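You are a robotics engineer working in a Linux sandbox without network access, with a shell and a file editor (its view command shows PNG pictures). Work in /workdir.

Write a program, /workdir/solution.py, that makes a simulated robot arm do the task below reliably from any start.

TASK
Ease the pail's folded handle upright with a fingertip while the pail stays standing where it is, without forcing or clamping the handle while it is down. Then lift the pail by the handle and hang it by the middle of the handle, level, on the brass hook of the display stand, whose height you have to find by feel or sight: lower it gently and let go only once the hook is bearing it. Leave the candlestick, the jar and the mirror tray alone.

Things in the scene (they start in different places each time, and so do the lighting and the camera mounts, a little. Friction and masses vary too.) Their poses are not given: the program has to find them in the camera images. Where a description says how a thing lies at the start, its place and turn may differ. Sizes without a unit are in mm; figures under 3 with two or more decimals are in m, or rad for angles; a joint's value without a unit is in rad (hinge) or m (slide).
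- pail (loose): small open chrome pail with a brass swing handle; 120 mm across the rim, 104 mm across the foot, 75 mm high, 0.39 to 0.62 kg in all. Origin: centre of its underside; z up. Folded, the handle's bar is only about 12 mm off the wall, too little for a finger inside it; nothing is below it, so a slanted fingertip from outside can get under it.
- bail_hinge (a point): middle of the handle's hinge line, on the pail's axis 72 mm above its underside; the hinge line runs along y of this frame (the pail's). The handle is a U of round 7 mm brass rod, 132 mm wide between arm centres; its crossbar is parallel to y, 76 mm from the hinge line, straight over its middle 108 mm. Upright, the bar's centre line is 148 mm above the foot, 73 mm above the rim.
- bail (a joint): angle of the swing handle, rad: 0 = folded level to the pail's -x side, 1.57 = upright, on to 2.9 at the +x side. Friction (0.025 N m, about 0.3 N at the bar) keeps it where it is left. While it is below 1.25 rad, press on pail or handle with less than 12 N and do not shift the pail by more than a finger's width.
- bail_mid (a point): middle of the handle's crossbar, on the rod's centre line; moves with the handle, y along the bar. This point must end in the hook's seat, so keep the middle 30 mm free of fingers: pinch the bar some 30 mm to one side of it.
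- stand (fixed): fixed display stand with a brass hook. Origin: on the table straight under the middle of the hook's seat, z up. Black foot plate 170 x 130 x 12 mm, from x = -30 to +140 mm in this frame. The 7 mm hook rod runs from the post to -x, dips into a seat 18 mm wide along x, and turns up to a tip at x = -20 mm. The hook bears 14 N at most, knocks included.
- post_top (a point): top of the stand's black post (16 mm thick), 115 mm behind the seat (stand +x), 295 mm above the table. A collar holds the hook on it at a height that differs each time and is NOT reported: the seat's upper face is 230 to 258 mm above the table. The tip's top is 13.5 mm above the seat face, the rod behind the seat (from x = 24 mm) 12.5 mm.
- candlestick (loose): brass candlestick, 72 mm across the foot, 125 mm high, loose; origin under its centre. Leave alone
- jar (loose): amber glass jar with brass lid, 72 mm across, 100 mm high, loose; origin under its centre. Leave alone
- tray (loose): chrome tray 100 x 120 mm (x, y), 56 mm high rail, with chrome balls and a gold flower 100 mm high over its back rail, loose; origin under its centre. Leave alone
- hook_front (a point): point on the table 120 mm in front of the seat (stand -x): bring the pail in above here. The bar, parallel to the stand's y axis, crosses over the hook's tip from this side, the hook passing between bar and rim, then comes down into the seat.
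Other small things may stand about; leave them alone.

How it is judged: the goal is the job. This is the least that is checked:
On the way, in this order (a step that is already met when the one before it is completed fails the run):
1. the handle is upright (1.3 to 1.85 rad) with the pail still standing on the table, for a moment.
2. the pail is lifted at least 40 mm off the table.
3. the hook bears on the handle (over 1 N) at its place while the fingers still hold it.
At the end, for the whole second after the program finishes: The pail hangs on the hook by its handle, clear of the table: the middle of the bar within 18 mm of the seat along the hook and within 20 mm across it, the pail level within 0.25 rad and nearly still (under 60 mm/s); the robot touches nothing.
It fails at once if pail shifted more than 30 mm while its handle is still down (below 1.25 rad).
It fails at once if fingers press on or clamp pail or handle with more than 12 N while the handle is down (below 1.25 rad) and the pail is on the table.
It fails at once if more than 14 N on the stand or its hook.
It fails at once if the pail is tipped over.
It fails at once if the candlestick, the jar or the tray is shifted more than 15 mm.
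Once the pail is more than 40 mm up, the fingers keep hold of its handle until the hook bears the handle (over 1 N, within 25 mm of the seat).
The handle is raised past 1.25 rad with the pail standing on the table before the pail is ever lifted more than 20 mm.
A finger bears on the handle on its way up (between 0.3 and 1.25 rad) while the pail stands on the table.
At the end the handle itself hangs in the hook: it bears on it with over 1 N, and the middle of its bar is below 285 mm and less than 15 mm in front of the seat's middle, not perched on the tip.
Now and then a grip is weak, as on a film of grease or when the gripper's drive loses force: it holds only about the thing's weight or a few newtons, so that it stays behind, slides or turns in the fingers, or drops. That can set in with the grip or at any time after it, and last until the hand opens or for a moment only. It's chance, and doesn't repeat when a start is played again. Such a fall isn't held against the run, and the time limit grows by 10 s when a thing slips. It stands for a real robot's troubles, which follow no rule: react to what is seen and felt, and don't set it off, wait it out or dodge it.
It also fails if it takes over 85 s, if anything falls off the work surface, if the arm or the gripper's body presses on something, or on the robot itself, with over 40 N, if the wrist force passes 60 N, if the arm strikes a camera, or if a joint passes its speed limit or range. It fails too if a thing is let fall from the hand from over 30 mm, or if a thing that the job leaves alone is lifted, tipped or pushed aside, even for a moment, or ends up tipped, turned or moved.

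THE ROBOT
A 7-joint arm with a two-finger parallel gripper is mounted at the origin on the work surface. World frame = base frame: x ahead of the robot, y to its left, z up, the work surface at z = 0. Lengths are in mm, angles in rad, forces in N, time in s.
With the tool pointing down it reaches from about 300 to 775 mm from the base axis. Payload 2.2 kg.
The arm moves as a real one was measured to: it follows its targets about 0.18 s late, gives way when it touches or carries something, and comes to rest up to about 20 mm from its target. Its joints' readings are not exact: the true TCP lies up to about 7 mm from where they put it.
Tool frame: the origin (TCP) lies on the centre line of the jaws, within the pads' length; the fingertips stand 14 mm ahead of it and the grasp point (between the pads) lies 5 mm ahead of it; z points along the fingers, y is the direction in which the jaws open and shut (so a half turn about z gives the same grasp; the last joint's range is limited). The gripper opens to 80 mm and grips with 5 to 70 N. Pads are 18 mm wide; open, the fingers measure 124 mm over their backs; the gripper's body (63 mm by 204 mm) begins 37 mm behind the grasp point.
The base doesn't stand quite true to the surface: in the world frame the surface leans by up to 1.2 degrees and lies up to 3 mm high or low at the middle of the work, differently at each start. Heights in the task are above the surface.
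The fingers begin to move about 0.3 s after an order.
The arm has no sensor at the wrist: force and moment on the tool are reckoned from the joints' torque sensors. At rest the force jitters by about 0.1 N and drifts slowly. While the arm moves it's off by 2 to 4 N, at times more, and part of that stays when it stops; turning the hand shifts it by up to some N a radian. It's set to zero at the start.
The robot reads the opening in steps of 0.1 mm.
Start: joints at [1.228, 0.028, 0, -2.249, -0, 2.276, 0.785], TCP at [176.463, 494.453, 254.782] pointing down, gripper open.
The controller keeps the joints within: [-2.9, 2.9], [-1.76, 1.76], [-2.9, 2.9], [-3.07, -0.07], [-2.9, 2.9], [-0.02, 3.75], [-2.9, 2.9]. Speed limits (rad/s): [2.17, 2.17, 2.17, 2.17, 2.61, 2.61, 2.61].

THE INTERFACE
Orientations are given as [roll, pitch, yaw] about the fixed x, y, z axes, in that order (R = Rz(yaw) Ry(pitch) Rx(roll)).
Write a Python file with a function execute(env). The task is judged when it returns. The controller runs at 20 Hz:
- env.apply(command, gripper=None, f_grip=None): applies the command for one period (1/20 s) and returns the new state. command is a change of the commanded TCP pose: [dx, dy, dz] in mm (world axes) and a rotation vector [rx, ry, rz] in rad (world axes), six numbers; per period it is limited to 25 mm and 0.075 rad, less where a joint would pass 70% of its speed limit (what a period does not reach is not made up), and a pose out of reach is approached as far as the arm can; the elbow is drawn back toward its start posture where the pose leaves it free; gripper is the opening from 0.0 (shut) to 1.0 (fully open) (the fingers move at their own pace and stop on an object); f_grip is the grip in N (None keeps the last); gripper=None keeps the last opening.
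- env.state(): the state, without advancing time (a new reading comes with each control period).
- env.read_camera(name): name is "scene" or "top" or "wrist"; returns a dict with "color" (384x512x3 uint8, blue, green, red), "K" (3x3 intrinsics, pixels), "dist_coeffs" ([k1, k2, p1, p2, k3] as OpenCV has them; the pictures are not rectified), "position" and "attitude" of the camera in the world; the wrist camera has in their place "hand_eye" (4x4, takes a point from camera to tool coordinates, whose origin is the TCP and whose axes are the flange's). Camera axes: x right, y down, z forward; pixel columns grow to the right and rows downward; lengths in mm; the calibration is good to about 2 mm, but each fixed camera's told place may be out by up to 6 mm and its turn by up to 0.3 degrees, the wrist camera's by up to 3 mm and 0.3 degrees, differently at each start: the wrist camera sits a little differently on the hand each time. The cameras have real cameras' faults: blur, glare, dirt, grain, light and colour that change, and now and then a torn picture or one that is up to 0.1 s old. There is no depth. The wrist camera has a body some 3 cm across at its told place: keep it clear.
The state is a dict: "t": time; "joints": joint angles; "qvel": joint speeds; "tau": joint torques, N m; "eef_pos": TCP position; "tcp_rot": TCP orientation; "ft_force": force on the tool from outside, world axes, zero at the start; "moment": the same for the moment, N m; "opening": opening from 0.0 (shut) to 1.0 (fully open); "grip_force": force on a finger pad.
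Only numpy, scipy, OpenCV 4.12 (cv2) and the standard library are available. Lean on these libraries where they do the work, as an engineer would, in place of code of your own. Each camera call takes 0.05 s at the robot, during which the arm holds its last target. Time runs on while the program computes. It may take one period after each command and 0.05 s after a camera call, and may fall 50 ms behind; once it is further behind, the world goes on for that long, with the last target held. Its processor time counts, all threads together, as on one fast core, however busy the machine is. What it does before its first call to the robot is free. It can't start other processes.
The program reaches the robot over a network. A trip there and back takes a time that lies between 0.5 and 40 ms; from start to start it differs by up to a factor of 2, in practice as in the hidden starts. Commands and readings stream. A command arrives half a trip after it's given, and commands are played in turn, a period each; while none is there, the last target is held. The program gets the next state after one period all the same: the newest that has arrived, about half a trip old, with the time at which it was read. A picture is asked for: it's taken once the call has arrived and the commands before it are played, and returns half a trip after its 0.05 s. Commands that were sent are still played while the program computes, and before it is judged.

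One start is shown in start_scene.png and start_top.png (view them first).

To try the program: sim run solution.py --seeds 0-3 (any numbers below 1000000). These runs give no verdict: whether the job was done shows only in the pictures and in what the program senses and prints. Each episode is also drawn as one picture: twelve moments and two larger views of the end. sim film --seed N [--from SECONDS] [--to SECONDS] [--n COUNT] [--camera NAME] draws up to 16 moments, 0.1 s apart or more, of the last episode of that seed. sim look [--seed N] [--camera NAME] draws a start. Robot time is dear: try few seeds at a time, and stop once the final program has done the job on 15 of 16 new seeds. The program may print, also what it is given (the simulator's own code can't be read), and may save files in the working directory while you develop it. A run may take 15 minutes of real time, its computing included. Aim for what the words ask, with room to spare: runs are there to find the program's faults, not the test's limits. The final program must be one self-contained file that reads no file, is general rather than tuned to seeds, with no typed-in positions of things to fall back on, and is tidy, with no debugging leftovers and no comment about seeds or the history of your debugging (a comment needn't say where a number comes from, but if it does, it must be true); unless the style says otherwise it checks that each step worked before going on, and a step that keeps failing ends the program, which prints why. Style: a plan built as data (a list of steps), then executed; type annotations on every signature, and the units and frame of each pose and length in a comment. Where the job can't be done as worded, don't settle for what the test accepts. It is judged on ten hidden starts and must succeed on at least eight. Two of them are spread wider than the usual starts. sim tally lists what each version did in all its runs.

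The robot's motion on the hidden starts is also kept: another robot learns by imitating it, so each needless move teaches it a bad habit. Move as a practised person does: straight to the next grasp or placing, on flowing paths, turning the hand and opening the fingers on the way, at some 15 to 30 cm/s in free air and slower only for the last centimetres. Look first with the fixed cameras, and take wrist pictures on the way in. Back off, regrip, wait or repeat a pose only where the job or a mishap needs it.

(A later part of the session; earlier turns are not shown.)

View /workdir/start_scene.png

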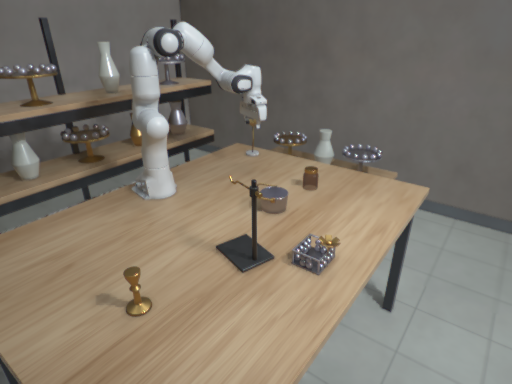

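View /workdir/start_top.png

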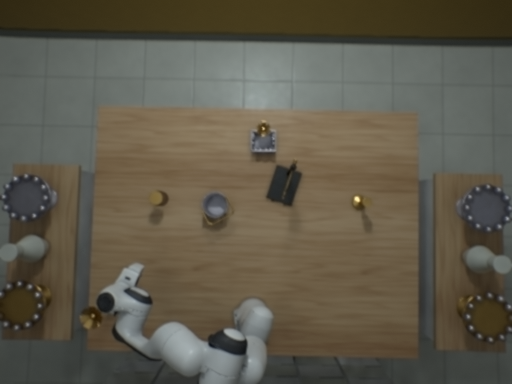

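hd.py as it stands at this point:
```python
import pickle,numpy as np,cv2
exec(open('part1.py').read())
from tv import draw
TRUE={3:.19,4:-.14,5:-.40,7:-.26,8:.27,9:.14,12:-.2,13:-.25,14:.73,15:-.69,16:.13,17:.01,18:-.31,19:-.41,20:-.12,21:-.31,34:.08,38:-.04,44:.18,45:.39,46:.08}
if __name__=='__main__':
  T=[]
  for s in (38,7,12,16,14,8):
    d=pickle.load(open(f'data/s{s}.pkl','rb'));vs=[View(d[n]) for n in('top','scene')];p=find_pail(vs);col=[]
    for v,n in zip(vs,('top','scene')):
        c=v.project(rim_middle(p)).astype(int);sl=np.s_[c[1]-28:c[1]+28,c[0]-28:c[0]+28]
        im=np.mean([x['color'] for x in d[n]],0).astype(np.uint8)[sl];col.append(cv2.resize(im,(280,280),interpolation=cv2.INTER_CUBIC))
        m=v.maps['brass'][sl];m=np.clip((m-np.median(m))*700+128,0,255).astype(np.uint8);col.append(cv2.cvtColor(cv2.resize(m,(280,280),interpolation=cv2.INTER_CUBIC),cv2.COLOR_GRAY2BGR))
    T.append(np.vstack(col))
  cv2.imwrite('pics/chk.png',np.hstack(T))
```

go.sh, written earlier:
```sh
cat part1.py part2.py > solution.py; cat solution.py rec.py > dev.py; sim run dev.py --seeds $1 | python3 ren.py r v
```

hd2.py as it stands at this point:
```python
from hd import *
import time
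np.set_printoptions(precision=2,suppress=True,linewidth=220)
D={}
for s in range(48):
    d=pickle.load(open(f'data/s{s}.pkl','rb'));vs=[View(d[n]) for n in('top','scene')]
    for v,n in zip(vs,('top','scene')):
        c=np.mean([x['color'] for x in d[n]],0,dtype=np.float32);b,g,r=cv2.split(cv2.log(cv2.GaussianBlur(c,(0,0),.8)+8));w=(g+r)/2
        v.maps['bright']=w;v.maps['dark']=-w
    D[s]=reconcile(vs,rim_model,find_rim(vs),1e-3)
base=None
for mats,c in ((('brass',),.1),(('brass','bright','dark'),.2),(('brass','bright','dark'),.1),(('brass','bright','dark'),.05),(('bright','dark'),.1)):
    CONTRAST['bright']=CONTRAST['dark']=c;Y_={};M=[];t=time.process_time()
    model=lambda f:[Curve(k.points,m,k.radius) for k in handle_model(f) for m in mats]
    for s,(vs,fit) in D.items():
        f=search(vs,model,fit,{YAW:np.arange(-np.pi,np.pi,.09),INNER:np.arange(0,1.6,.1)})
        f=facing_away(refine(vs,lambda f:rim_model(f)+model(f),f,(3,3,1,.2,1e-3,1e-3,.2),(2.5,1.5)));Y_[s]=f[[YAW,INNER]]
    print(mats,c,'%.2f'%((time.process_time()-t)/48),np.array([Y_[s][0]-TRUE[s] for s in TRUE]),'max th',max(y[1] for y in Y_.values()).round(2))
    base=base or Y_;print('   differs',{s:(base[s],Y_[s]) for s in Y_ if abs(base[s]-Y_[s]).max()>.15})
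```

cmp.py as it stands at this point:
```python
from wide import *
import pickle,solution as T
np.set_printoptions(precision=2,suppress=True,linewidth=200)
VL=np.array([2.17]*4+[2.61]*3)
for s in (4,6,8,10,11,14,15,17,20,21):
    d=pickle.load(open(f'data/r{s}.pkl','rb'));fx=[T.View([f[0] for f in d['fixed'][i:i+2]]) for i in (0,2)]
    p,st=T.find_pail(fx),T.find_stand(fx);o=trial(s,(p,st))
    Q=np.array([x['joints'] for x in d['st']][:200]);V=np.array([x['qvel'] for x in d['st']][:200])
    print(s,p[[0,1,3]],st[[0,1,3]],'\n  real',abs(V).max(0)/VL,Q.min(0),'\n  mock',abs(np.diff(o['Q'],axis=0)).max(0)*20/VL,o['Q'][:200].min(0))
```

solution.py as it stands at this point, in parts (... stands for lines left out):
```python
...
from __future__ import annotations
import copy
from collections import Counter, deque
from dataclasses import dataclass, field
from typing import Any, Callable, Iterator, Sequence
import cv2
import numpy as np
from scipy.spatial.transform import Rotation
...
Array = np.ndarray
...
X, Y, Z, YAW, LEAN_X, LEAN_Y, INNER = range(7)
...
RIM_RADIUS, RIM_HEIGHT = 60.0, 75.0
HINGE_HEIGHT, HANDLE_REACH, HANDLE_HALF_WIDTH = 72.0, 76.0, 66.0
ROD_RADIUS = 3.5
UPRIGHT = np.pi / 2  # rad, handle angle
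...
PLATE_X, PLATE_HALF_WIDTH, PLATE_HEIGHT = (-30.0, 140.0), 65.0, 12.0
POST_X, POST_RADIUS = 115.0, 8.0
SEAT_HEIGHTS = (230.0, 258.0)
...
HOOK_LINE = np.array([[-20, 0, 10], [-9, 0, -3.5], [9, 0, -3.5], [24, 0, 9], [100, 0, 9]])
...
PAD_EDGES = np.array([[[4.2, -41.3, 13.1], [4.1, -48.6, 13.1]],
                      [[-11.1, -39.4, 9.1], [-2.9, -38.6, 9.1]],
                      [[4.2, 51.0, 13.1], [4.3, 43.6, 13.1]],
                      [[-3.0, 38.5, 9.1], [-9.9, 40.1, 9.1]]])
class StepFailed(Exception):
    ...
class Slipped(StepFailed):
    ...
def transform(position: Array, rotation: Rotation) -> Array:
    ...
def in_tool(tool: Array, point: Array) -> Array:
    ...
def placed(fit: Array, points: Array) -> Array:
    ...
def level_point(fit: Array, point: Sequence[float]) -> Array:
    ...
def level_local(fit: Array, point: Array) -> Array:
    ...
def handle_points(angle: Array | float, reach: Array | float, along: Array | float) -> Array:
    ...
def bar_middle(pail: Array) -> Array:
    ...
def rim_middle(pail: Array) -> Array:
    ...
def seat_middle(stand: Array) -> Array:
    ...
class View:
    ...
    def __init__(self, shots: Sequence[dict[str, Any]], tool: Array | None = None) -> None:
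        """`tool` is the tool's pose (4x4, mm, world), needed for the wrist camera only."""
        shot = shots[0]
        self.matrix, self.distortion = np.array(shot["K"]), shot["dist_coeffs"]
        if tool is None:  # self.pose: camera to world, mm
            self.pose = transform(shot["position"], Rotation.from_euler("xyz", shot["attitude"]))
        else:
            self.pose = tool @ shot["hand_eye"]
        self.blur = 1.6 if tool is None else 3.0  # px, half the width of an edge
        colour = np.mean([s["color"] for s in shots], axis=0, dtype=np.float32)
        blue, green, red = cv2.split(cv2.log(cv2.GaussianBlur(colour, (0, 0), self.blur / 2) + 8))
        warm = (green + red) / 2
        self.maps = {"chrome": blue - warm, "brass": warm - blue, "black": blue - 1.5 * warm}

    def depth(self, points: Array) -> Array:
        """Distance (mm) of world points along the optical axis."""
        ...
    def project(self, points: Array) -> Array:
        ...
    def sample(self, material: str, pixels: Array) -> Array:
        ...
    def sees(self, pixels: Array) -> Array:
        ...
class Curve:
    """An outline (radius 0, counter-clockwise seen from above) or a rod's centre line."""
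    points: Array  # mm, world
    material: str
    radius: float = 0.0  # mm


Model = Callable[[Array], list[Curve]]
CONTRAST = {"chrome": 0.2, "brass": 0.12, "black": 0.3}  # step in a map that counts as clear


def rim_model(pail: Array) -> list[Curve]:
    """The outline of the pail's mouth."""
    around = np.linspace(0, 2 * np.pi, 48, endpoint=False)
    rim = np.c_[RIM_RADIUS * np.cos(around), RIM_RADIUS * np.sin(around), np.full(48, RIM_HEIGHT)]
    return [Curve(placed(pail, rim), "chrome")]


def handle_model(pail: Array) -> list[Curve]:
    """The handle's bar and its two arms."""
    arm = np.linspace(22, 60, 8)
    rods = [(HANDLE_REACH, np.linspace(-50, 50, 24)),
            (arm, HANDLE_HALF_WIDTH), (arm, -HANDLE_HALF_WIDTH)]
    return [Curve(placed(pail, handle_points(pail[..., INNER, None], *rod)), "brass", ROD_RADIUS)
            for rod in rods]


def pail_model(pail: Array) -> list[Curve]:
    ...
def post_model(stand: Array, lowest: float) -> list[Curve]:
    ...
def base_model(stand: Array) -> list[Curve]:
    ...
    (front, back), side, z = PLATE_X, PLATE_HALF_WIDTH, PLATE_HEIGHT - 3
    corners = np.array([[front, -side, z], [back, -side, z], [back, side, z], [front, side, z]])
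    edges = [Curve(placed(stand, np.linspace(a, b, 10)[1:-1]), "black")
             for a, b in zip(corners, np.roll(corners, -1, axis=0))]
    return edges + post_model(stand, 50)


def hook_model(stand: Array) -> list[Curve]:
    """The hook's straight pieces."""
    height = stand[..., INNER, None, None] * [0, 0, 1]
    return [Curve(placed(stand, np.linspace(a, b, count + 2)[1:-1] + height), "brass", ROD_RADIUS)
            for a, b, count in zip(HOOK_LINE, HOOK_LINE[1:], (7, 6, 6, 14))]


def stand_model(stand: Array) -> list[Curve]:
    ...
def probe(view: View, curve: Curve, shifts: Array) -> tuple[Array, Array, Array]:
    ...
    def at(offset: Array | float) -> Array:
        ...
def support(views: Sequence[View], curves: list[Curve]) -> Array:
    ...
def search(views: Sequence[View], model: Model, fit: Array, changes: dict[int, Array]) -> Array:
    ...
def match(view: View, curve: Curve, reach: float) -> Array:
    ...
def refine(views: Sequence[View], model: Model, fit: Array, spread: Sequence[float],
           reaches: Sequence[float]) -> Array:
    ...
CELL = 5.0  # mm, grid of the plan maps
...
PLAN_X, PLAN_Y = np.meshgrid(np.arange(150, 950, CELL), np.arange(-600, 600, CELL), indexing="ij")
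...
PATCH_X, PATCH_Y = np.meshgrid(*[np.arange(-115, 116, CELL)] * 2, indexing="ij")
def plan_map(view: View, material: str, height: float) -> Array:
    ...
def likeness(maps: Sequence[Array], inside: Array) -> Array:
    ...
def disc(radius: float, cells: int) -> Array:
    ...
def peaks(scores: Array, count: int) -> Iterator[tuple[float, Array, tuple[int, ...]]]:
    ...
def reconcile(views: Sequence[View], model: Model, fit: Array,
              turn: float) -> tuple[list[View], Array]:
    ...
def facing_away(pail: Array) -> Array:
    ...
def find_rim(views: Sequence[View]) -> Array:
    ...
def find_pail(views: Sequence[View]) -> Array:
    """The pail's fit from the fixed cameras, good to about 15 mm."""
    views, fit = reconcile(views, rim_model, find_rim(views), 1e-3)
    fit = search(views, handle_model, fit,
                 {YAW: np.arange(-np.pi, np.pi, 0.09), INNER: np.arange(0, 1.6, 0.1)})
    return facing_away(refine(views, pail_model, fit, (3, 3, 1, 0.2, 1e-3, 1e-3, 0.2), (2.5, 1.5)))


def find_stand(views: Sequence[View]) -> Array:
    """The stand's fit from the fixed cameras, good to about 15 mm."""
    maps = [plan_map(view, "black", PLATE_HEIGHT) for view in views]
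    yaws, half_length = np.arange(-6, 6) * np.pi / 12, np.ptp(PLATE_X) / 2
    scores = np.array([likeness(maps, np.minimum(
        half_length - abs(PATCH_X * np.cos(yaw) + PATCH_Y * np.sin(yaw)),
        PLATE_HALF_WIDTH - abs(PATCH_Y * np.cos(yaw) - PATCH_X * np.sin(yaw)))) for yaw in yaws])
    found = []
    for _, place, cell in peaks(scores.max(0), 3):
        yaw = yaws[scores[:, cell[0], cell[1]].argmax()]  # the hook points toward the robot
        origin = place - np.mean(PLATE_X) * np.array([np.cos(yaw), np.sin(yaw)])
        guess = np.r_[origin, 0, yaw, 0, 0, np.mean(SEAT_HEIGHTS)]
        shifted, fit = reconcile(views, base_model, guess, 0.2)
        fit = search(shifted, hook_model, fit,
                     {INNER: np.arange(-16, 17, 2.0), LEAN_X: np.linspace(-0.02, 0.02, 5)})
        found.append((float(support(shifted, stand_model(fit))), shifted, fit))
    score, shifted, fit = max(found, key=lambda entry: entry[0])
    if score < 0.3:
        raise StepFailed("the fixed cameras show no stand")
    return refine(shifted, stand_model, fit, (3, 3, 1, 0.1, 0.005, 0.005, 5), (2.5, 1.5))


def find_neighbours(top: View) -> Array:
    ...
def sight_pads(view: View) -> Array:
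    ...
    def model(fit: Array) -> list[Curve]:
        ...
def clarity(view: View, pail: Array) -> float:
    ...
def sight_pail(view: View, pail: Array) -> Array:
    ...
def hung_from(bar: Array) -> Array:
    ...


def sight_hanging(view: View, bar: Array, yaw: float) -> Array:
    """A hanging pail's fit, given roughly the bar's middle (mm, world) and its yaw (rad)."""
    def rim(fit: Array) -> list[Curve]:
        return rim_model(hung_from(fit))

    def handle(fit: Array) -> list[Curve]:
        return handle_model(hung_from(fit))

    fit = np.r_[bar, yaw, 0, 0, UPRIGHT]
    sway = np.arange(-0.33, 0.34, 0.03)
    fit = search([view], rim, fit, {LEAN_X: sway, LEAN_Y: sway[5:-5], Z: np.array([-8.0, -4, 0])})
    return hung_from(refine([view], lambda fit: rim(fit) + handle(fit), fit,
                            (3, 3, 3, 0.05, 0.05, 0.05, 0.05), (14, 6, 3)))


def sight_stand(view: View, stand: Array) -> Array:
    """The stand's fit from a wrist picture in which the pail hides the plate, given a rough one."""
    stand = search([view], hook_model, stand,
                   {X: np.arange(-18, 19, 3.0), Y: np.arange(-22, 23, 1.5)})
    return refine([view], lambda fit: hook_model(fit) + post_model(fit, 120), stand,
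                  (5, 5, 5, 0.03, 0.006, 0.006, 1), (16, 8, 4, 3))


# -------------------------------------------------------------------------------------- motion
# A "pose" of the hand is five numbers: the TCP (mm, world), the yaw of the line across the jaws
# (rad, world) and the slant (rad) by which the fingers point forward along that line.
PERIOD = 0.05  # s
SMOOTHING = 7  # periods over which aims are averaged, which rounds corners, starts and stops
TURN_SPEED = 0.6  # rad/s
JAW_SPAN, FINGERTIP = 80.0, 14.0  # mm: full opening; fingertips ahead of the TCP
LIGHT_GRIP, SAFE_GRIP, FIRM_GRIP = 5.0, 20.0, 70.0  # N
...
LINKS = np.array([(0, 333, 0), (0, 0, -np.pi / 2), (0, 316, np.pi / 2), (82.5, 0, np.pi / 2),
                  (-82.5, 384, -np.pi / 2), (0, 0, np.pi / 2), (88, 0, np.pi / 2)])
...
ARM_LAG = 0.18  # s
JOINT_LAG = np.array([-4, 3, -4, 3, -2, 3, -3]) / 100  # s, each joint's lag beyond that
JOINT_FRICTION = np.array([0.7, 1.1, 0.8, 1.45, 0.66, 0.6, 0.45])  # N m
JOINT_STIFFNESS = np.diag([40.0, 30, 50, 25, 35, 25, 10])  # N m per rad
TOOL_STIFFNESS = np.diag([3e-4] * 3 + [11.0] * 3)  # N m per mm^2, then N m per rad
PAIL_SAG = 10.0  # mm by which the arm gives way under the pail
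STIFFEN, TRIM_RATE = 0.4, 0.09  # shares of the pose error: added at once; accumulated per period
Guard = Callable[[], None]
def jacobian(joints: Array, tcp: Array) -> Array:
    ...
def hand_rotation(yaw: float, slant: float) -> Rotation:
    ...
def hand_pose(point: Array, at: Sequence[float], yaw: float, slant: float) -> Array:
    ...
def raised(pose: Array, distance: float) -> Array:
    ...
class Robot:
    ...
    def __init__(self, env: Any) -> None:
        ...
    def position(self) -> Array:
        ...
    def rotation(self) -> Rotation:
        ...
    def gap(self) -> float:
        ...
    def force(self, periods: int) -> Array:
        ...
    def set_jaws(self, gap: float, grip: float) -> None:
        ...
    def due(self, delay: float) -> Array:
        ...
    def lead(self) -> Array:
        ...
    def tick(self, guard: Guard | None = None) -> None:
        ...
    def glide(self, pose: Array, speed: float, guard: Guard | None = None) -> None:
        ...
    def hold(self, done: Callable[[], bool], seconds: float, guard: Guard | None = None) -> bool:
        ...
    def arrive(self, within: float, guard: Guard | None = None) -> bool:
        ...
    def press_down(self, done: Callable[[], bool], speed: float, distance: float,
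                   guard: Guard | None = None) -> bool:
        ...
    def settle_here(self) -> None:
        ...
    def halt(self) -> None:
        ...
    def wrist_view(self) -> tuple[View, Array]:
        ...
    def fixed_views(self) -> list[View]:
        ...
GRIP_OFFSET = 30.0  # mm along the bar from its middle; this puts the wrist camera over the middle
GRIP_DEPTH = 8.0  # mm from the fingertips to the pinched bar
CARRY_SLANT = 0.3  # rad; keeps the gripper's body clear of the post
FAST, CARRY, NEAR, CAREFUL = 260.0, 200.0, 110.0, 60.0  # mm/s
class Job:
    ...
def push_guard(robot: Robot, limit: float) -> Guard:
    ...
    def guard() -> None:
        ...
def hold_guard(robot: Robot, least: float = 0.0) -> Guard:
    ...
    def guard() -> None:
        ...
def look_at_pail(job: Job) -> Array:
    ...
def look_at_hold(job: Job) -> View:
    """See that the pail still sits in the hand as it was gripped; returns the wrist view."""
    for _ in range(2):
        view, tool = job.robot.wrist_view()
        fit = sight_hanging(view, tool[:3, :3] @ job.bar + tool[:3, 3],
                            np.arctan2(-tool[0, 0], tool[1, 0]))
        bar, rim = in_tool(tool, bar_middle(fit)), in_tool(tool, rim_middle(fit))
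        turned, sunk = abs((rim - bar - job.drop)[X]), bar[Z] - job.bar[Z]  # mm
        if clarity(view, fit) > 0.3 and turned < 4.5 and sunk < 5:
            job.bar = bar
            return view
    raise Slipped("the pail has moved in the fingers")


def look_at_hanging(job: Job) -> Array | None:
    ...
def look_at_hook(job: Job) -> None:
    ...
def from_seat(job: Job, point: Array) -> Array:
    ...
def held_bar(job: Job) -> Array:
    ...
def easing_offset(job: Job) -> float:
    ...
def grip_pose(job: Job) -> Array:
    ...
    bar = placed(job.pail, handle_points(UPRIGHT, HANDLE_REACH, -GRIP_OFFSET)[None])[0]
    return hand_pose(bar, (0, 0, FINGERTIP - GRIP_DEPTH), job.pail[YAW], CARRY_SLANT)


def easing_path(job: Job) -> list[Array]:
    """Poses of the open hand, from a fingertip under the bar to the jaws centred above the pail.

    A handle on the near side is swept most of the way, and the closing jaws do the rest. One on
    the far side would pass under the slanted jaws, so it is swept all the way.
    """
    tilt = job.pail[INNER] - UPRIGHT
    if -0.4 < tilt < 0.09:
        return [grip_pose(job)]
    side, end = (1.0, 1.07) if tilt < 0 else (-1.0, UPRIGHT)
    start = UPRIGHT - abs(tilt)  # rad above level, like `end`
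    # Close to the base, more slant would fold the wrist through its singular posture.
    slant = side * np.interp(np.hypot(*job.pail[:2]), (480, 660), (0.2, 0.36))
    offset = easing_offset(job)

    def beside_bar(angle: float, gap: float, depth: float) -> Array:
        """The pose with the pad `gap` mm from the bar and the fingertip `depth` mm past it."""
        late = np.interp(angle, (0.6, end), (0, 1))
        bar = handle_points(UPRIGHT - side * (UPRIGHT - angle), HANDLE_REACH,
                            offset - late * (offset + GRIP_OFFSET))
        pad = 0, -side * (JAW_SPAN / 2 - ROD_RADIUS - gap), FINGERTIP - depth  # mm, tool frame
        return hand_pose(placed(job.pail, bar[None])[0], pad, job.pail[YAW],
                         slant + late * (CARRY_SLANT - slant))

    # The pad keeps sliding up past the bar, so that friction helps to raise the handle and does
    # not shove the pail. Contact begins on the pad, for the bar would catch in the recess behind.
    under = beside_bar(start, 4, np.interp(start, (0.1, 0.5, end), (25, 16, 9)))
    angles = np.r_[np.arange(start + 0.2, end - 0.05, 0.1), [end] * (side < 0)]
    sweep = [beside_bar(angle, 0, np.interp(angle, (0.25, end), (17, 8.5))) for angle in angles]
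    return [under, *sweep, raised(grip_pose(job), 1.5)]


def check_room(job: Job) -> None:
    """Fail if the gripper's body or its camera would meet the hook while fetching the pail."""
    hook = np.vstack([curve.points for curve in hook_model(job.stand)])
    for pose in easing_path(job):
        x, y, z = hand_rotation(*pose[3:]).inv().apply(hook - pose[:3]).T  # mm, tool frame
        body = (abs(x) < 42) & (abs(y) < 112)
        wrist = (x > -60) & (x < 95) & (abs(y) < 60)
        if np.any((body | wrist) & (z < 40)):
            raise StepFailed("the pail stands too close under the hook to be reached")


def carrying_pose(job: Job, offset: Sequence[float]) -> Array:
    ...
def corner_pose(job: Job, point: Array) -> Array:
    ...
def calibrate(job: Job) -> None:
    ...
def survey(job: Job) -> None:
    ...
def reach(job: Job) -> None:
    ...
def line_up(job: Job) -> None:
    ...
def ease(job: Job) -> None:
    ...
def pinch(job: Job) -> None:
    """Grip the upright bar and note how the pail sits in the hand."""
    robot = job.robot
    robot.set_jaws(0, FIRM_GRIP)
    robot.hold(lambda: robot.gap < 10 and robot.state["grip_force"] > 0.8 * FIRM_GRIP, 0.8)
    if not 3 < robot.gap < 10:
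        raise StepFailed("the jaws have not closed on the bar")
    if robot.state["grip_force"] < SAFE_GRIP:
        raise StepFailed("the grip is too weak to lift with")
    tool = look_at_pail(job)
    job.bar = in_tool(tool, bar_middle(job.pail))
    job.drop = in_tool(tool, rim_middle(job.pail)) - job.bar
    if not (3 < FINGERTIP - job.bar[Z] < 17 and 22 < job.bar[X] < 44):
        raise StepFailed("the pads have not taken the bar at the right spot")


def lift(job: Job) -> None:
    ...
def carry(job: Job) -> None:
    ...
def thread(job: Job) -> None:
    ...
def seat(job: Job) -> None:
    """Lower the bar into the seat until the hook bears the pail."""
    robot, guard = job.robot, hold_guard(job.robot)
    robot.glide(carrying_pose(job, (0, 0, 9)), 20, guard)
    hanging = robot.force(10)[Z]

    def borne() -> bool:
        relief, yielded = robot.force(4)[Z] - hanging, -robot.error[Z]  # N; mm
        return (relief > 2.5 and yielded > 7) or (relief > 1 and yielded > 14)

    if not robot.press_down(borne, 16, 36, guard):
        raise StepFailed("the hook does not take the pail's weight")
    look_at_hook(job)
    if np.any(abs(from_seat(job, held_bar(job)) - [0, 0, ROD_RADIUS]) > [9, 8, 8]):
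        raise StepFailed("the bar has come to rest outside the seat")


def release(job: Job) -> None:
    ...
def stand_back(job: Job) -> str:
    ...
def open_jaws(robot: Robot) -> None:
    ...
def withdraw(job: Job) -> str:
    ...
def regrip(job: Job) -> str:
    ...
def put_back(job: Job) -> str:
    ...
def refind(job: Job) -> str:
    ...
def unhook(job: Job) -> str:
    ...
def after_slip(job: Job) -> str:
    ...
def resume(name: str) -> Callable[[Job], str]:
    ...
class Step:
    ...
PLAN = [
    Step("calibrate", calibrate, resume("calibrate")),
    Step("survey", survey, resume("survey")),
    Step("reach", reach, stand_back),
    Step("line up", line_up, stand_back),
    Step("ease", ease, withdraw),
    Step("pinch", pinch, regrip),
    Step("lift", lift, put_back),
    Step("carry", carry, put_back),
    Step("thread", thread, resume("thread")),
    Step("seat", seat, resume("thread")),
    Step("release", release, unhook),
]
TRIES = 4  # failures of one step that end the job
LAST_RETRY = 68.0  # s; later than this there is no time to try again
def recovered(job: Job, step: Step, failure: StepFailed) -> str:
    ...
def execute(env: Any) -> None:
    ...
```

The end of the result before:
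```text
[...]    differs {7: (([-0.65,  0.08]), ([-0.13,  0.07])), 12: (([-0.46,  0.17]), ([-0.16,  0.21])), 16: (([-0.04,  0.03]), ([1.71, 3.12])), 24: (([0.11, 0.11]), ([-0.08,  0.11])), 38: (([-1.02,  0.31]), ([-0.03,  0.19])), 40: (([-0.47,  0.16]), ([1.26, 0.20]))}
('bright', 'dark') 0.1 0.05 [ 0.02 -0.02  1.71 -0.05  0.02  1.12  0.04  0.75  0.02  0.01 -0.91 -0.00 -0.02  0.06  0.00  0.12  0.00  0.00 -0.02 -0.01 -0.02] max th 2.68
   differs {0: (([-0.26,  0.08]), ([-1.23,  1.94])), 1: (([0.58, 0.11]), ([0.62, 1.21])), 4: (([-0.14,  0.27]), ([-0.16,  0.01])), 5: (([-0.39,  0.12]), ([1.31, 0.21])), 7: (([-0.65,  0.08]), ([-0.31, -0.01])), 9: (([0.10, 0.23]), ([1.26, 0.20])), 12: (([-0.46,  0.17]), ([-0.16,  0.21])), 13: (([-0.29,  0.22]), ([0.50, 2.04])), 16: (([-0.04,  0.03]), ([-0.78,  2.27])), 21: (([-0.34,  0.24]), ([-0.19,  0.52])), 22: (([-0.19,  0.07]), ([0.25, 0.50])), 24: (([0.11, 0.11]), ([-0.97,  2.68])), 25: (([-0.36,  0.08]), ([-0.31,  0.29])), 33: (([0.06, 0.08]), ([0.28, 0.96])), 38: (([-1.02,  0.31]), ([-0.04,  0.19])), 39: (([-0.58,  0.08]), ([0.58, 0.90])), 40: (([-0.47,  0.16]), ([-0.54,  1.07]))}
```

```bash
cd /workdir && cat > hd2.py <<'E'
from hd import *
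import time
np.set_printoptions(precision=2,suppress=True,linewidth=220)
TRUE.update({24:-.06,40:-.5})
D={}
for s in range(48):
    d=pickle.load(open(f'data/s{s}.pkl','rb'));vs=[View(d[n]) for n in('top','scene')]
    for v,n in zip(vs,('top','scene')):
        c=np.mean([x['color'] for x in d[n]],0,dtype=np.float32);b,g,r=cv2.split(cv2.log(cv2.GaussianBlur(c,(0,0),.8)+8));v.maps['w']=(g+r)/2
    D[s]=reconcile(vs,rim_model,find_rim(vs),1e-3)
base=None
for k,n,c in ((0,5,.12),(.3,5,.12),(.6,5,.12),(1,5,.12),(1,5,.2),(2,5,.2),(.6,3,.12),(1.5,3,.12),(3,3,.12),(.6,7,.12)):
    CONTRAST['rod']=c;Y_={};M=[]
    model=lambda f:[Curve(k.points,'rod',k.radius) for k in handle_model(f)]
    for s,(vs,fit) in D.items():
        for v in vs:
            w=v.maps['w'];K=np.ones((n,n),np.uint8);v.maps['rod']=v.maps['brass']+k*(cv2.morphologyEx(w,cv2.MORPH_CLOSE,K)-cv2.morphologyEx(w,cv2.MORPH_OPEN,K)) if c<0 else v.maps['brass']+k*abs(w-cv2.medianBlur(w,min(n,5)) if n<7 else w-cv2.blur(w,(5,5)))
        G=np.stack(np.meshgrid(np.arange(-np.pi,np.pi,.09),np.arange(0,1.6,.1)),-1).reshape(-1,2);F=np.tile(fit,(len(G),1));F[:,[YAW,INNER]]+=G;sc=support(vs,model(F));f=F[sc.argmax()]
        far=(abs(F[:,YAW]-f[YAW])>.3)|(abs(F[:,INNER]-f[INNER])>.4);M.append(sc.max()-sc[far].max())
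        f=facing_away(refine(vs,lambda f:rim_model(f)+model(f),f,(3,3,1,.2,1e-3,1e-3,.2),(2.5,1.5)));Y_[s]=f[[YAW,INNER]]
    print(k,n,c,np.array([Y_[s][0]-TRUE[s] for s in TRUE]),'max th',max(y[1] for y in Y_.values()).round(2),np.sort(M)[:6]*10)
    base=base or Y_;print('   differs',{s:(base[s],Y_[s]) for s in Y_ if abs(base[s]-Y_[s]).max()>.15 and s not in TRUE})
E
OMP_NUM_THREADS=1 python3 hd2.py | sed 's/array//g'
```

```text
0 5 0.12 [ 0.03 -0.00  0.01 -0.39  0.00 -0.04 -0.26 -0.04 -0.01  0.01 -0.17 -0.01 -0.03 -0.03 -0.06 -0.03 -0.03 -0.98 -0.01 -0.02 -0.02  0.17  0.03] max th 0.31 [0.06 0.10 0.15 0.25 0.29 0.33]
   differs {}
0.3 5 0.12 [ 0.02 -0.01 -0.01  0.71  0.00 -0.03 -0.28 -0.03 -0.02  0.02 -0.06 -0.01 -0.03 -0.02 -0.06 -0.04 -0.01 -0.98 -0.01 -0.02 -0.01  0.16  0.02] max th 1.86 [0.02 0.10 0.28 0.29 0.34 0.48]
   differs {}
0.6 5 0.12 [ 0.03 -0.01 -0.02 -0.47  0.01 -0.03  0.03 -0.03 -0.03  0.02 -0.11 -0.00 -0.03 -0.01 -0.05 -0.03 -0.01 -0.99 -0.00 -0.02 -0.01  0.15  0.02] max th 0.31 [0.00 0.08 0.30 0.36 0.45 0.56]
   differs {}
1 5 0.12 [ 0.03 -0.01 -0.02 -0.50  0.01 -0.03  0.03 -0.03 -0.02  0.02 -0.11 -0.00 -0.03  1.49 -0.04 -0.03 -0.01 -0.98  0.00 -0.01 -0.01  0.15  0.02] max th 0.31 [0.03 0.06 0.28 0.49 0.57 0.60]
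   differs {}
1 5 0.2 [ 0.01 -0.00 -0.02  0.69  0.01 -0.05  0.03 -0.03  0.00  0.02 -0.08 -0.00 -0.03  1.50 -0.04 -0.03 -0.01 -0.98 -0.01 -0.01 -0.00  0.12  0.02] max th 1.86 [0.01 0.22 0.22 0.24 0.31 0.31]
   differs {}
2 5 0.2 [ 0.04 -0.01 -0.02 -0.54  0.01 -0.02  0.03 -0.02 -0.02  0.02 -0.12  0.00 -0.03  1.51 -0.01 -0.03 -0.00  0.02  0.00 -0.01  0.00  0.00  0.02] max th 0.32 [0.20 0.29 0.50 0.52 0.54 0.67]
   differs {}
0.6 3 0.12 [ 0.02 -0.01 -0.02  0.12  0.00 -0.03 -0.27 -0.03 -0.01  0.02 -0.18 -0.01 -0.02 -0.02 -0.07 -0.04 -0.01 -0.99 -0.01 -0.01 -0.01  0.16  0.02] max th 0.31 [0.01 0.07 0.21 0.26 0.38 0.41]
   differs {}
1.5 3 0.12 [ 0.01 -0.01 -0.03  0.14  0.01 -0.03  0.03 -0.03 -0.01  0.02 -0.13 -0.00 -0.02  1.48 -0.05 -0.03 -0.01 -1.00 -0.00 -0.01 -0.01  0.13  0.02] max th 0.33 [0.03 0.04 0.06 0.26 0.48 0.53]
   differs {}
3 3 0.12 [ 0.01 -0.01 -0.04  0.11  0.01 -0.02  0.03 -0.02  0.02  0.02 -0.11  0.01 -0.02 -0.01 -0.03 -0.03 -0.00  0.01  0.00 -0.01 -0.01  0.09  0.04] max th 0.31 [0.03 0.08 0.12 0.30 0.38 0.70]
   differs {}
0.6 7 0.12 [ 0.03 -0.02 -0.01  0.70  0.01 -0.03  0.04 -0.04 -0.03  0.02 -1.41 -0.00 -0.02 -0.02 -0.06 -0.04 -0.01 -1.00 -0.01 -0.02 -0.01  0.19  0.02] max th 1.86 [0.02 0.03 0.17 0.20 0.22 0.32]
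   differs {}
```

```bash
cd /workdir && cat > hd2.py <<'E'
from hd import *
np.set_printoptions(precision=2,suppress=True,linewidth=220)
TRUE.update({24:-.06,40:-.5,6:-.21,10:-.25,11:-.6})
D=[]
for s in range(48):
    d=pickle.load(open(f'data/s{s}.pkl','rb'));sets=[[d['top'][:2],d['scene'][:2]]]
    try:
        f=[x[0] for x in pickle.load(open(f'data/r{s}.pkl','rb'))['fixed']]
        if s in TRUE:sets+=[[f[i:i+2],f[i+2:i+4]] for i in range(0,len(f),4)]
    except OSError:pass
    for shots in sets:
        vs=[View(x) for x in shots]
        for v,x in zip(vs,shots):
            c=np.mean([y['color'] for y in x],0,dtype=np.float32);b,g,r=cv2.split(cv2.log(cv2.GaussianBlur(c,(0,0),.8)+8));v.maps['w']=(g+r)/2
        if s not in TRUE:TRUE[s]=find_pail(vs)[YAW]
        D.append((s,*reconcile(vs,rim_model,find_rim(vs),1e-3)))
for arm in (np.linspace(22,60,8),np.linspace(0,62,14)):
 for k,n,c in ((0,3,.12),(2,3,.12),(3,3,.12),(4,3,.12),(4,3,.2),(6,3,.2),(1,5,.12),(2,5,.2)):
    CONTRAST['rod']=c;E=[];M=[]
    model=lambda p:[Curve(placed(p,handle_points(p[...,INNER,None],*rod)),'rod',3.5) for rod in [(76,np.linspace(-50,50,24)),(arm,66),(arm,-66)]]
    for s,vs,fit in D:
        for v in vs:
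            w=v.maps['w'];v.maps['rod']=v.maps['brass']+k*abs(w-cv2.medianBlur(w,n))
        G=np.stack(np.meshgrid(np.arange(-np.pi,np.pi,.09),np.arange(0,1.6,.1)),-1).reshape(-1,2);F=np.tile(fit,(len(G),1));F[:,[YAW,INNER]]+=G;sc=support(vs,model(F));f=F[sc.argmax()]
        far=(abs(F[:,YAW]-f[YAW])>.3)|(abs(F[:,INNER]-f[INNER])>.4);M.append(sc.max()-sc[far].max())
        f=facing_away(refine(vs,lambda f:rim_model(f)+model(f),f,(3,3,1,.2,1e-3,1e-3,.2),(2.5,1.5)));E.append(abs(f[YAW]-TRUE[s]))
    print(len(arm),k,n,c,'%.3f'%np.mean(E),[(D[i][0],round(float(e),2)) for i,e in enumerate(E) if e>.2],np.sort(M)[[0,2,4,8,16]]*10)
E
OMP_NUM_THREADS=1 python3 hd2.py | sed 's/array//g'
```

```text
8 0 3 0.12 0.079 [(3, 1.24), (7, 0.39), (7, 0.39), (12, 0.26), (12, 0.25), (38, 0.98), (38, 0.97)] [0.01 0.06 0.10 0.19 0.47]
8 2 3 0.12 0.098 [(7, 0.69), (7, 0.69), (19, 1.48), (19, 1.47), (38, 1.59)] [0.01 0.03 0.17 0.49 1.02]
8 3 3 0.12 0.021 [] [0.02 0.08 0.22 0.52 1.08]
8 4 3 0.12 0.021 [] [0.06 0.18 0.22 0.60 1.25]
8 4 3 0.2 0.056 [(7, 0.68), (7, 0.68), (16, 1.32)] [0.02 0.12 0.15 0.40 0.83]
8 6 3 0.2 0.040 [(16, 1.39)] [0.00 0.21 0.29 0.41 1.01]
8 1 5 0.12 0.066 [(7, 0.5), (7, 0.49), (19, 1.49), (38, 0.98)] [0.02 0.03 0.28 0.57 1.04]
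8 2 5 0.2 0.091 [(3, 1.19), (7, 0.54), (7, 0.54), (19, 1.51), (19, 1.5)] [0.03 0.23 0.35 0.54 0.76]
14 0 3 0.12 0.045 [(12, 0.25), (12, 0.23), (38, 1.0), (38, 0.27)] [0.04 0.17 0.35 0.53 1.02]
14 2 3 0.12 0.023 [] [0.10 0.29 0.42 0.69 1.41]
14 3 3 0.12 0.022 [] [0.20 0.23 0.45 0.81 1.41]
14 4 3 0.12 0.023 [] [0.18 0.22 0.55 0.88 1.45]
14 4 3 0.2 0.026 [] [0.04 0.07 0.40 0.56 1.14]
14 6 3 0.2 0.038 [(7, 0.54), (7, 0.54)] [0.03 0.16 0.40 0.74 1.20]
14 1 5 0.12 0.020 [] [0.05 0.10 0.23 0.63 1.36]
14 2 5 0.2 0.034 [(7, 0.53), (7, 0.53)] [0.01 0.07 0.11 0.48 1.20]
```

```bash
cd /workdir && python3 - <<'E'
def edit(fn,pairs):
    q=open(fn).read()
    for a,b in pairs:
        assert q.count(a)==1,a
        q=q.replace(a,b)
    open(fn,'w').write(q)
p=open('part1.py').read()
edit('part1.py',[
('''"black": blue - 1.5 * warm}
''','''"black": blue - 1.5 * warm}
        if tool is None:  # from afar a brass rod shows mostly as a thin bright or dark line
            self.maps["wire"] = warm - blue + 3 * abs(warm - cv2.medianBlur(warm, 3))
'''),
('''CONTRAST = {"chrome": 0.2, "brass": 0.12, "black": 0.3}  # step in a map that counts as clear''',
'''CONTRAST = {"chrome": 0.2, "brass": 0.12, "wire": 0.12, "black": 0.3}  # a clear step in each map'''),
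(p[p.index('def handle_model'):p.index('def hook_model')],'''def handle_model(pail: Array, material: str = "brass", root: float = 22.0) -> list[Curve]:
    """The handle's bar, and its two arms from `root` mm off the hinge line."""
    arm = np.arange(root, 62, 5.0)
    rods = [(HANDLE_REACH, np.linspace(-50, 50, 24)),
            (arm, HANDLE_HALF_WIDTH), (arm, -HANDLE_HALF_WIDTH)]
    return [Curve(placed(pail, handle_points(pail[..., INNER, None], *rod)), material, ROD_RADIUS)
            for rod in rods]


def pail_model(pail: Array) -> list[Curve]:
    """Rim and handle."""
    return rim_model(pail) + handle_model(pail)


def base_model(stand: Array) -> list[Curve]:
    """The edges of the stand's foot plate, and its post below the collar."""
    (front, back), side, z = PLATE_X, PLATE_HALF_WIDTH, PLATE_HEIGHT - 3
    corners = np.array([[front, -side, z], [back, -side, z], [back, side, z], [front, side, z]])
    edges = [Curve(placed(stand, np.linspace(a, b, 10)[1:-1]), "black")
             for a, b in zip(corners, np.roll(corners, -1, axis=0))]
    post = np.linspace([POST_X, 0, 50], [POST_X, 0, 215], 24)
    return edges + [Curve(placed(stand, post), "black", POST_RADIUS)]


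'''),
(p[p.index('    views, fit = reconcile(views, rim_model'):p.index('def find_stand')],'''    def handle(fit: Array) -> list[Curve]:
        return handle_model(fit, "wire", 0.0)

    views, fit = reconcile(views, rim_model, find_rim(views), 1e-3)
    fit = search(views, handle, fit,
                 {YAW: np.arange(-np.pi, np.pi, 0.09), INNER: np.arange(0, 1.6, 0.1)})
    return facing_away(refine(views, lambda fit: rim_model(fit) + handle(fit), fit,
                              (3, 3, 1, 0.2, 1e-3, 1e-3, 0.2), (2.5, 1.5)))


'''),
(p[p.index('def sight_stand'):],'''def sight_stand(view: View, stand: Array) -> Array:
    """The stand's fit from a wrist picture of its hook, given a rough one."""
    stand = search([view], hook_model, stand,
                   {X: np.arange(-18, 19, 3.0), Y: np.arange(-22, 23, 1.5)})
    return refine([view], hook_model, stand, (5, 5, 2, 0.03, 0.006, 0.006, 1), (16, 8, 4, 3))
'''),
])
q=open('part2.py').read()
edit('part2.py',[
(q[q.index('    A handle on the near side'):q.index('def check_room')],'''    As a rule the closing jaws then do the last of the raising. Where they cannot, because the
    handle lies on the far side or is eased at another spot than it is gripped, the sweep does it.
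    """
    tilt = job.pail[INNER] - UPRIGHT
    if -0.4 < tilt < 0.09:
        return [grip_pose(job)]
    side, offset = -np.sign(tilt), easing_offset(job)
    all_the_way = side < 0 or offset != -GRIP_OFFSET
    start, end = UPRIGHT - abs(tilt), UPRIGHT if all_the_way else 1.07  # rad above level
    # Close to the base, more slant would fold the wrist through its singular posture.
    slant = side * np.interp(np.hypot(*job.pail[:2]), (480, 660), (0.2, 0.36))

    def beside_bar(angle: float, gap: float, depth: float) -> Array:
        """The pose with the pad `gap` mm from the bar and the fingertip `depth` mm past it."""
        bar = handle_points(UPRIGHT - side * (UPRIGHT - angle), HANDLE_REACH, offset)
        pad = 0, -side * (JAW_SPAN / 2 - ROD_RADIUS - gap), FINGERTIP - depth  # mm, tool frame
        return hand_pose(placed(job.pail, bar[None])[0], pad, job.pail[YAW],
                         np.interp(angle, (0.6, end), (slant, CARRY_SLANT)))

    # The pad keeps sliding up past the bar, so that friction helps to raise the handle and does
    # not shove the pail. Contact begins on the pad, for the bar would catch in the recess behind.
    under = beside_bar(start, 4, np.interp(start, (0.1, 0.5, 1.07), (25, 16, 9)))
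    angles = np.r_[np.arange(start + 0.2, end - 0.05, 0.1), [end] if all_the_way else []]
    sweep = [beside_bar(angle, 0, np.interp(angle, (0.25, 1.07), (17, 8.5))) for angle in angles]
    return [under, *sweep, raised(grip_pose(job), 1.5)]


'''),
('''        raise StepFailed("the pads have not taken the bar at the right spot")
''','''        raise StepFailed("the pads have not taken the bar at the right spot")
    if abs(job.pail[INNER] - UPRIGHT) > 0.07:
        raise StepFailed("the handle is gripped aslant, and the pail would swing when let go")
'''),
("turned < 4.5 and","turned < 6.5 and"),
("> [9, 8, 8]):","> [10, 10, 10]):"),
])
E
cat part1.py part2.py > solution.py; python3 - <<'E'
import pickle,numpy as np
from solution import *
exec(open('hd.py').read().split('\n')[3])
print([round(float(find_pail([View(d[n]) for n in('top','scene')])[3]-y),2) for s,y in TRUE.items() for d in [pickle.load(open(f'data/s{s}.pkl','rb'))]])
E
echo "{}" > faults.txt; sh go.sh 38,42,44,46 | grep -v drawn
```

```text
[0.01, -0.01, -0.04, 0.11, 0.01, -0.03, 0.03, -0.02, 0.01, 0.02, -0.1, 0.01, -0.02, -0.01, -0.02, -0.03, 0.0, 0.02, 0.01, -0.01, -0.01]
seed 38: ran (18.2 s, 0.18 s of it while the program computed)
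  peaks (forces smoothed over 0.04 s; joint_speed as a share of its limit): {'wrist_N': 5.01, 'joint_speed': 0.39}
  printed:
     0.00 pail0 [ 622.2 -266.7   -0.3] yaw -0.03 th 0.17
     0.00 seat0 [568.7  75.6 248.6] yaw -0.01
    FAULT ()
     4.14 pail [ 626.1 -276.9    7. ] yaw -0.03 th 0.20 c 0.84
     4.56 pail [ 627.1 -275.6    8.8] yaw -0.03 th 0.19 c 0.87
     7.72 pail [ 631.4 -277.1    8.4] yaw 0.01 th 1.09 c 0.79
     8.28 pail [ 633.2 -277.7    8. ] yaw 0.04 th 1.47 c 0.81
     8.45 pail [ 634.4 -277.9    7.9] yaw -0.00 th 1.57 c 0.79
     9.12   hold [-1.09 -1.68 -0.54] c 0.77 gf 70
    11.88   hold [-0.24 -1.21 -0.35] c 0.64 gf 70
    11.88 seat [570.1  76.8 249.3] yaw -0.01 c 0.59
    13.24   hold [ 0.16 -1.34 -0.37] c 0.72 gf 70
    13.24 seat [566.2  77.5 250.4] yaw -0.01 c 0.74
    14.86   hold [0.93 0.59 0.2 ] c 0.71 gf 70
    14.86 seat [566.1  78.3 251. ] yaw -0.01 c 0.63
    16.12   hung [ 0.86 -0.46  1.8 ] rim [  2.78  -4.19 -71.08] c 0.70
    16.23   hung [ 0.93 -1.13  1.75] rim [  2.49  -3.55 -71.19] c 0.71
    16.35   hung [ 0.84 -1.37  1.96] rim [  2.44  -2.85 -71.01] c 0.72
    16.47   hung [ 0.93 -1.17  1.79] rim [  2.96  -2.87 -71.17] c 0.71
    16.58   hung [ 0.99 -0.7   1.61] rim [  3.32  -3.62 -71.3 ] c 0.72
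    The pail hangs on the hook.
seed 42: stopped at 85.00 s: out of time (85.0 s, 0.13 s of it while the program computed)
  peaks (forces smoothed over 0.04 s; joint_speed as a share of its limit): {'wrist_N': 7.5, 'joint_speed': 0.39}
  printed:
     0.00 pail0 [ 598.  -296.3   -0.1] yaw -0.17 th 0.10
     0.00 seat0 [464.9 298.5 254.3] yaw 0.17
    FAULT ()
     4.10 pail [ 598.  -300.2    1.9] yaw -0.15 th 0.16 c 0.84
     4.52 pail [ 599.9 -299.3    3. ] yaw -0.15 th 0.13 c 0.80
     9.22 pail [ 601.  -300.8    3.5] yaw -0.12 th 1.51 c 0.76
     9.79 pail [ 601.1 -300.7    3.4] yaw -0.12 th 1.54 c 0.76
     9.96 pail [ 601.5 -300.6    3.5] yaw -0.10 th 1.62 c 0.75
    10.62   hold [-1.61 -1.24 -0.42] c 0.75 gf 70
    14.59   hold [-2.27  0.36  0.1 ] c 0.64 gf 70
    14.59 seat [482.6 284.5 253.8] yaw 0.13 c 0.53
    16.16   hold [-2.32  0.17  0.04] c 0.72 gf 70
    16.16 seat [471.8 283.4 253.6] yaw 0.18 c 0.83
    17.68   hold [-0.13  2.11  0.66] c 0.73 gf 70
    17.68 seat [473.4 284.5 254.7] yaw 0.18 c 0.68
    Step 'seat' failed at 17.7 s: the bar has come to rest outside the seat.
    18.54   hold [-3.48 -0.02 -0.06] c 0.72 gf 70
    18.54 seat [473.7 284.  255.4] yaw 0.18 c 0.68
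    19.36   hold [-0.25  2.47  0.76] c 0.74 gf 70
    19.36 seat [473.  284.4 256.2] yaw 0.18 c 0.66
    20.67   hung [ 1.17  1.14 12.86] rim [  0.71   2.87 -60.12] c 0.63
    20.78   hung [ 1.28  0.96 12.74] rim [  1.11   2.98 -60.24] c 0.69
    20.90   hung [ 1.3   0.99 12.57] rim [  1.92   2.12 -60.42] c 0.68
    21.02   hung [ 1.19  1.13 12.65] rim [  2.78   1.06 -60.34] c 0.70
    21.13   hung [ 1.48  1.67 12.85] rim [  2.8    0.92 -60.14] c 0.70
    Step 'release' failed at 21.2 s: the handle does not hang by its middle in the seat.
    21.24   hung [ 1.43  1.66 12.85] rim [  1.98   1.58 -60.15] c 0.65
    31.81 pail [ 595.6 -303.6    4.1] yaw -0.10 th 1.61 c 0.74
    31.99 pail [ 596.2 -304.1    3.9] yaw -0.11 th 1.62 c 0.76
    33.56 pail [ 597.4 -303.3    3.2] yaw -0.10 th 1.64 c 0.70
    34.12 pail [ 598.  -302.8    3.2] yaw -0.10 th 1.65 c 0.74
    34.29 pail [ 598.2 -302.6    3.1] yaw -0.06 th 1.60 c 0.72
    34.96   hold [-1.49 -0.47 -0.14] c 0.70 gf 70
    38.88   hold [-1.54  1.34  0.39] c 0.68 gf 70
    38.88 seat [479.5 287.3 256.2] yaw 0.14 c 0.47
    40.28   hold [-2.77  1.2   0.32] c 0.71 gf 70
    40.28 seat [471.3 283.6 255.8] yaw 0.18 c 0.82
    41.70   hold [-1.17  0.73  0.22] c 0.72 gf 70
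    41.70 seat [473.1 284.9 256.3] yaw 0.18 c 0.66
    43.02   hung [-0.23 -0.86 12.17] rim [  0.79   0.93 -60.8 ] c 0.63
    43.13   hung [ 0.16 -1.35 11.43] rim [  0.39   3.49 -61.42] c 0.58
    43.25   hung [ 0.16 -0.79 11.7 ] rim [  0.43   3.35 -61.18] c 0.64
    43.37   hung [ 0.09 -0.17 11.83] rim [  0.91   0.47 -61.16] c 0.70
    43.48   hung [-0.4   0.34 12.82] rim [  1.34  -2.23 -60.11] c 0.69
    Step 'release' failed at 43.6 s: the handle does not hang by its middle in the seat.
    43.60   hung [-0.47 -0.02 12.8 ] rim [  1.28  -2.49 -60.13] c 0.70
    54.17 pail [ 595.5 -304.5    3.9] yaw -0.10 th 1.59 c 0.74
    54.34 pail [ 596.3 -304.8    3.6] yaw -0.10 th 1.60 c 0.75
    55.96 pail [ 597.4 -303.8    3.3] yaw -0.10 th 1.61 c 0.73
    56.52 pail [ 597.7 -303.5    3.1] yaw -0.09 th 1.62 c 0.68
    56.69 pail [ 597.8 -303.3    3.2] yaw -0.06 th 1.60 c 0.70
    57.36   hold [-1.76  0.85  0.25] c 0.75 gf 70
    61.27   hold [-2.28  2.3   0.64] c 0.67 gf 70
    61.27 seat [479.5 287.5 256.5] yaw 0.15 c 0.51
    62.69   hold [-3.44  2.37  0.63] c 0.69 gf 70
    62.69 seat [471.2 283.8 256.3] yaw 0.19 c 0.80
    63.96   hold [-1.67  0.85  0.25] c 0.72 gf 70
    63.96 seat [473.4 285.  256.1] yaw 0.18 c 0.72
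    65.27   hung [-0.56 -1.06 12.28] rim [  0.43   0.16 -60.7 ] c 0.69
    65.38   hung [-0.38 -1.61 11.57] rim [ -0.08   3.52 -61.25] c 0.61
    65.50   hung [-0.5  -1.61 11.67] rim [ -0.32   3.82 -61.13] c 0.60
    65.62   hung [-0.41 -0.42 11.89] rim [  0.16   0.78 -61.1 ] c 0.70
    65.73   hung [-0.94  0.42 12.94] rim [  0.86  -2.63 -59.98] c 0.70
    Step 'release' failed at 65.8 s: the handle does not hang by its middle in the seat.
    65.84   hung [-1.11 -0.36 13.16] rim [  1.04  -3.62 -59.74] c 0.68
    76.36 pail [ 594.2 -305.2    3.7] yaw -0.09 th 1.61 c 0.76
    76.54 pail [ 594.9 -305.4    3.6] yaw -0.09 th 1.62 c 0.77
    78.11 pail [ 595.8 -304.7    3.2] yaw -0.09 th 1.63 c 0.70
    78.67 pail [ 596.2 -304.5    3.1] yaw -0.09 th 1.64 c 0.65
    78.84 pail [ 596.3 -304.3    3.2] yaw -0.05 th 1.60 c 0.71
    79.51   hold [-1.6   0.51  0.15] c 0.75 gf 70
    83.42   hold [-2.23  2.01  0.57] c 0.68 gf 70
    83.42 seat [480.  287.4 256. ] yaw 0.15 c 0.47
    84.83   hold [-3.46  2.05  0.54] c 0.68 gf 70
    84.83 seat [471.2 283.7 255.9] yaw 0.19 c 0.81
seed 44: ran (21.63 s, 0.22 s of it while the program computed)
  peaks (forces smoothed over 0.04 s; joint_speed as a share of its limit): {'wrist_N': 5.71, 'joint_speed': 0.39}
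  printed:
     0.00 pail0 [ 619.8 -284.9    0.4] yaw 0.19 th 0.24
     0.00 seat0 [490.2 349.6 235. ] yaw -0.09
    FAULT ()
     4.29 pail [ 616.7 -292.2    5.4] yaw 0.18 th 0.22 c 0.80
     4.75 pail [ 618.6 -290.7    6.6] yaw 0.18 th 0.21 c 0.84
     9.62 pail [ 620.2 -292.     7.3] yaw 0.20 th 1.50 c 0.75
    10.16 pail [ 620.1 -291.9    7.2] yaw 0.20 th 1.50 c 0.73
    10.32 pail [ 620.1 -291.9    7.3] yaw 0.19 th 1.59 c 0.75
    10.98   hold [-0.62 -0.45 -0.18] c 0.74 gf 70
    15.24   hold [0.66 0.21 0.09] c 0.66 gf 70
    15.24 seat [483.4 358.1 234.4] yaw -0.10 c 0.68
    16.46   hold [ 0.75 -0.12 -0.01] c 0.70 gf 70
    16.46 seat [483.7 358.8 233.4] yaw -0.10 c 0.84
    18.32   hold [1.99 0.07 0.08] c 0.72 gf 70
    18.32 seat [483.4 358.7 231.6] yaw -0.10 c 0.66
    19.58   hung [1.6  2.32 1.19] rim [  2.68  -1.44 -71.71] c 0.67
    19.69   hung [1.79 3.33 0.79] rim [  4.46  -2.3  -71.95] c 0.69
    19.81   hung [2.08 3.11 0.47] rim [  5.28  -2.63 -72.23] c 0.71
    19.93   hung [1.92 2.3  0.44] rim [  4.41  -1.76 -72.41] c 0.69
    20.04   hung [2.15 0.43 0.3 ] rim [  2.78  -1.05 -72.68] c 0.67
    The pail hangs on the hook.
seed 46: ran (19.84 s, 0.18 s of it while the program computed)
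  peaks (forces smoothed over 0.04 s; joint_speed as a share of its limit): {'wrist_N': 4.87, 'joint_speed': 0.39}
  printed:
     0.00 pail0 [ 611.7 -303.1    0. ] yaw 0.07 th 0.24
     0.00 seat0 [613.1  82.3 233.4] yaw 0.16
    FAULT ()
     4.23 pail [ 609.2 -311.4    4.6] yaw 0.08 th 0.21 c 0.90
     4.70 pail [ 610.8 -310.5    6.6] yaw 0.08 th 0.20 c 0.90
     9.42 pail [ 612.8 -312.6    6.2] yaw 0.08 th 1.55 c 0.79
     9.96 pail [ 613.2 -312.7    6.1] yaw 0.08 th 1.56 c 0.75
    10.18 pail [ 613.5 -312.6    6.1] yaw 0.08 th 1.59 c 0.76
    10.84   hold [-0.66 -1.   -0.35] c 0.76 gf 70
    13.61   hold [ 0.19 -0.48 -0.15] c 0.65 gf 70
    13.61 seat [608.   88.5 233.7] yaw 0.18 c 0.70
    14.88   hold [ 0.33 -0.57 -0.17] c 0.71 gf 70
    14.88 seat [608.5  88.9 234.4] yaw 0.18 c 0.81
    16.49   hold [1.25 0.02 0.04] c 0.72 gf 70
    16.49 seat [608.5  89.  233.7] yaw 0.18 c 0.60
    17.76   hung [0.63 0.53 0.59] rim [  1.01  -2.75 -72.33] c 0.73
    17.88   hung [0.55 1.36 0.64] rim [  1.13  -2.76 -72.24] c 0.73
    17.99   hung [0.67 1.41 0.59] rim [  1.21  -2.67 -72.29] c 0.74
    18.11   hung [0.8  1.25 0.51] rim [  1.25  -2.48 -72.4 ] c 0.75
    18.23   hung [1.02 1.03 0.72] rim [  1.38  -2.39 -72.2 ] c 0.77
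    The pail hangs on the hook.
4 run
```

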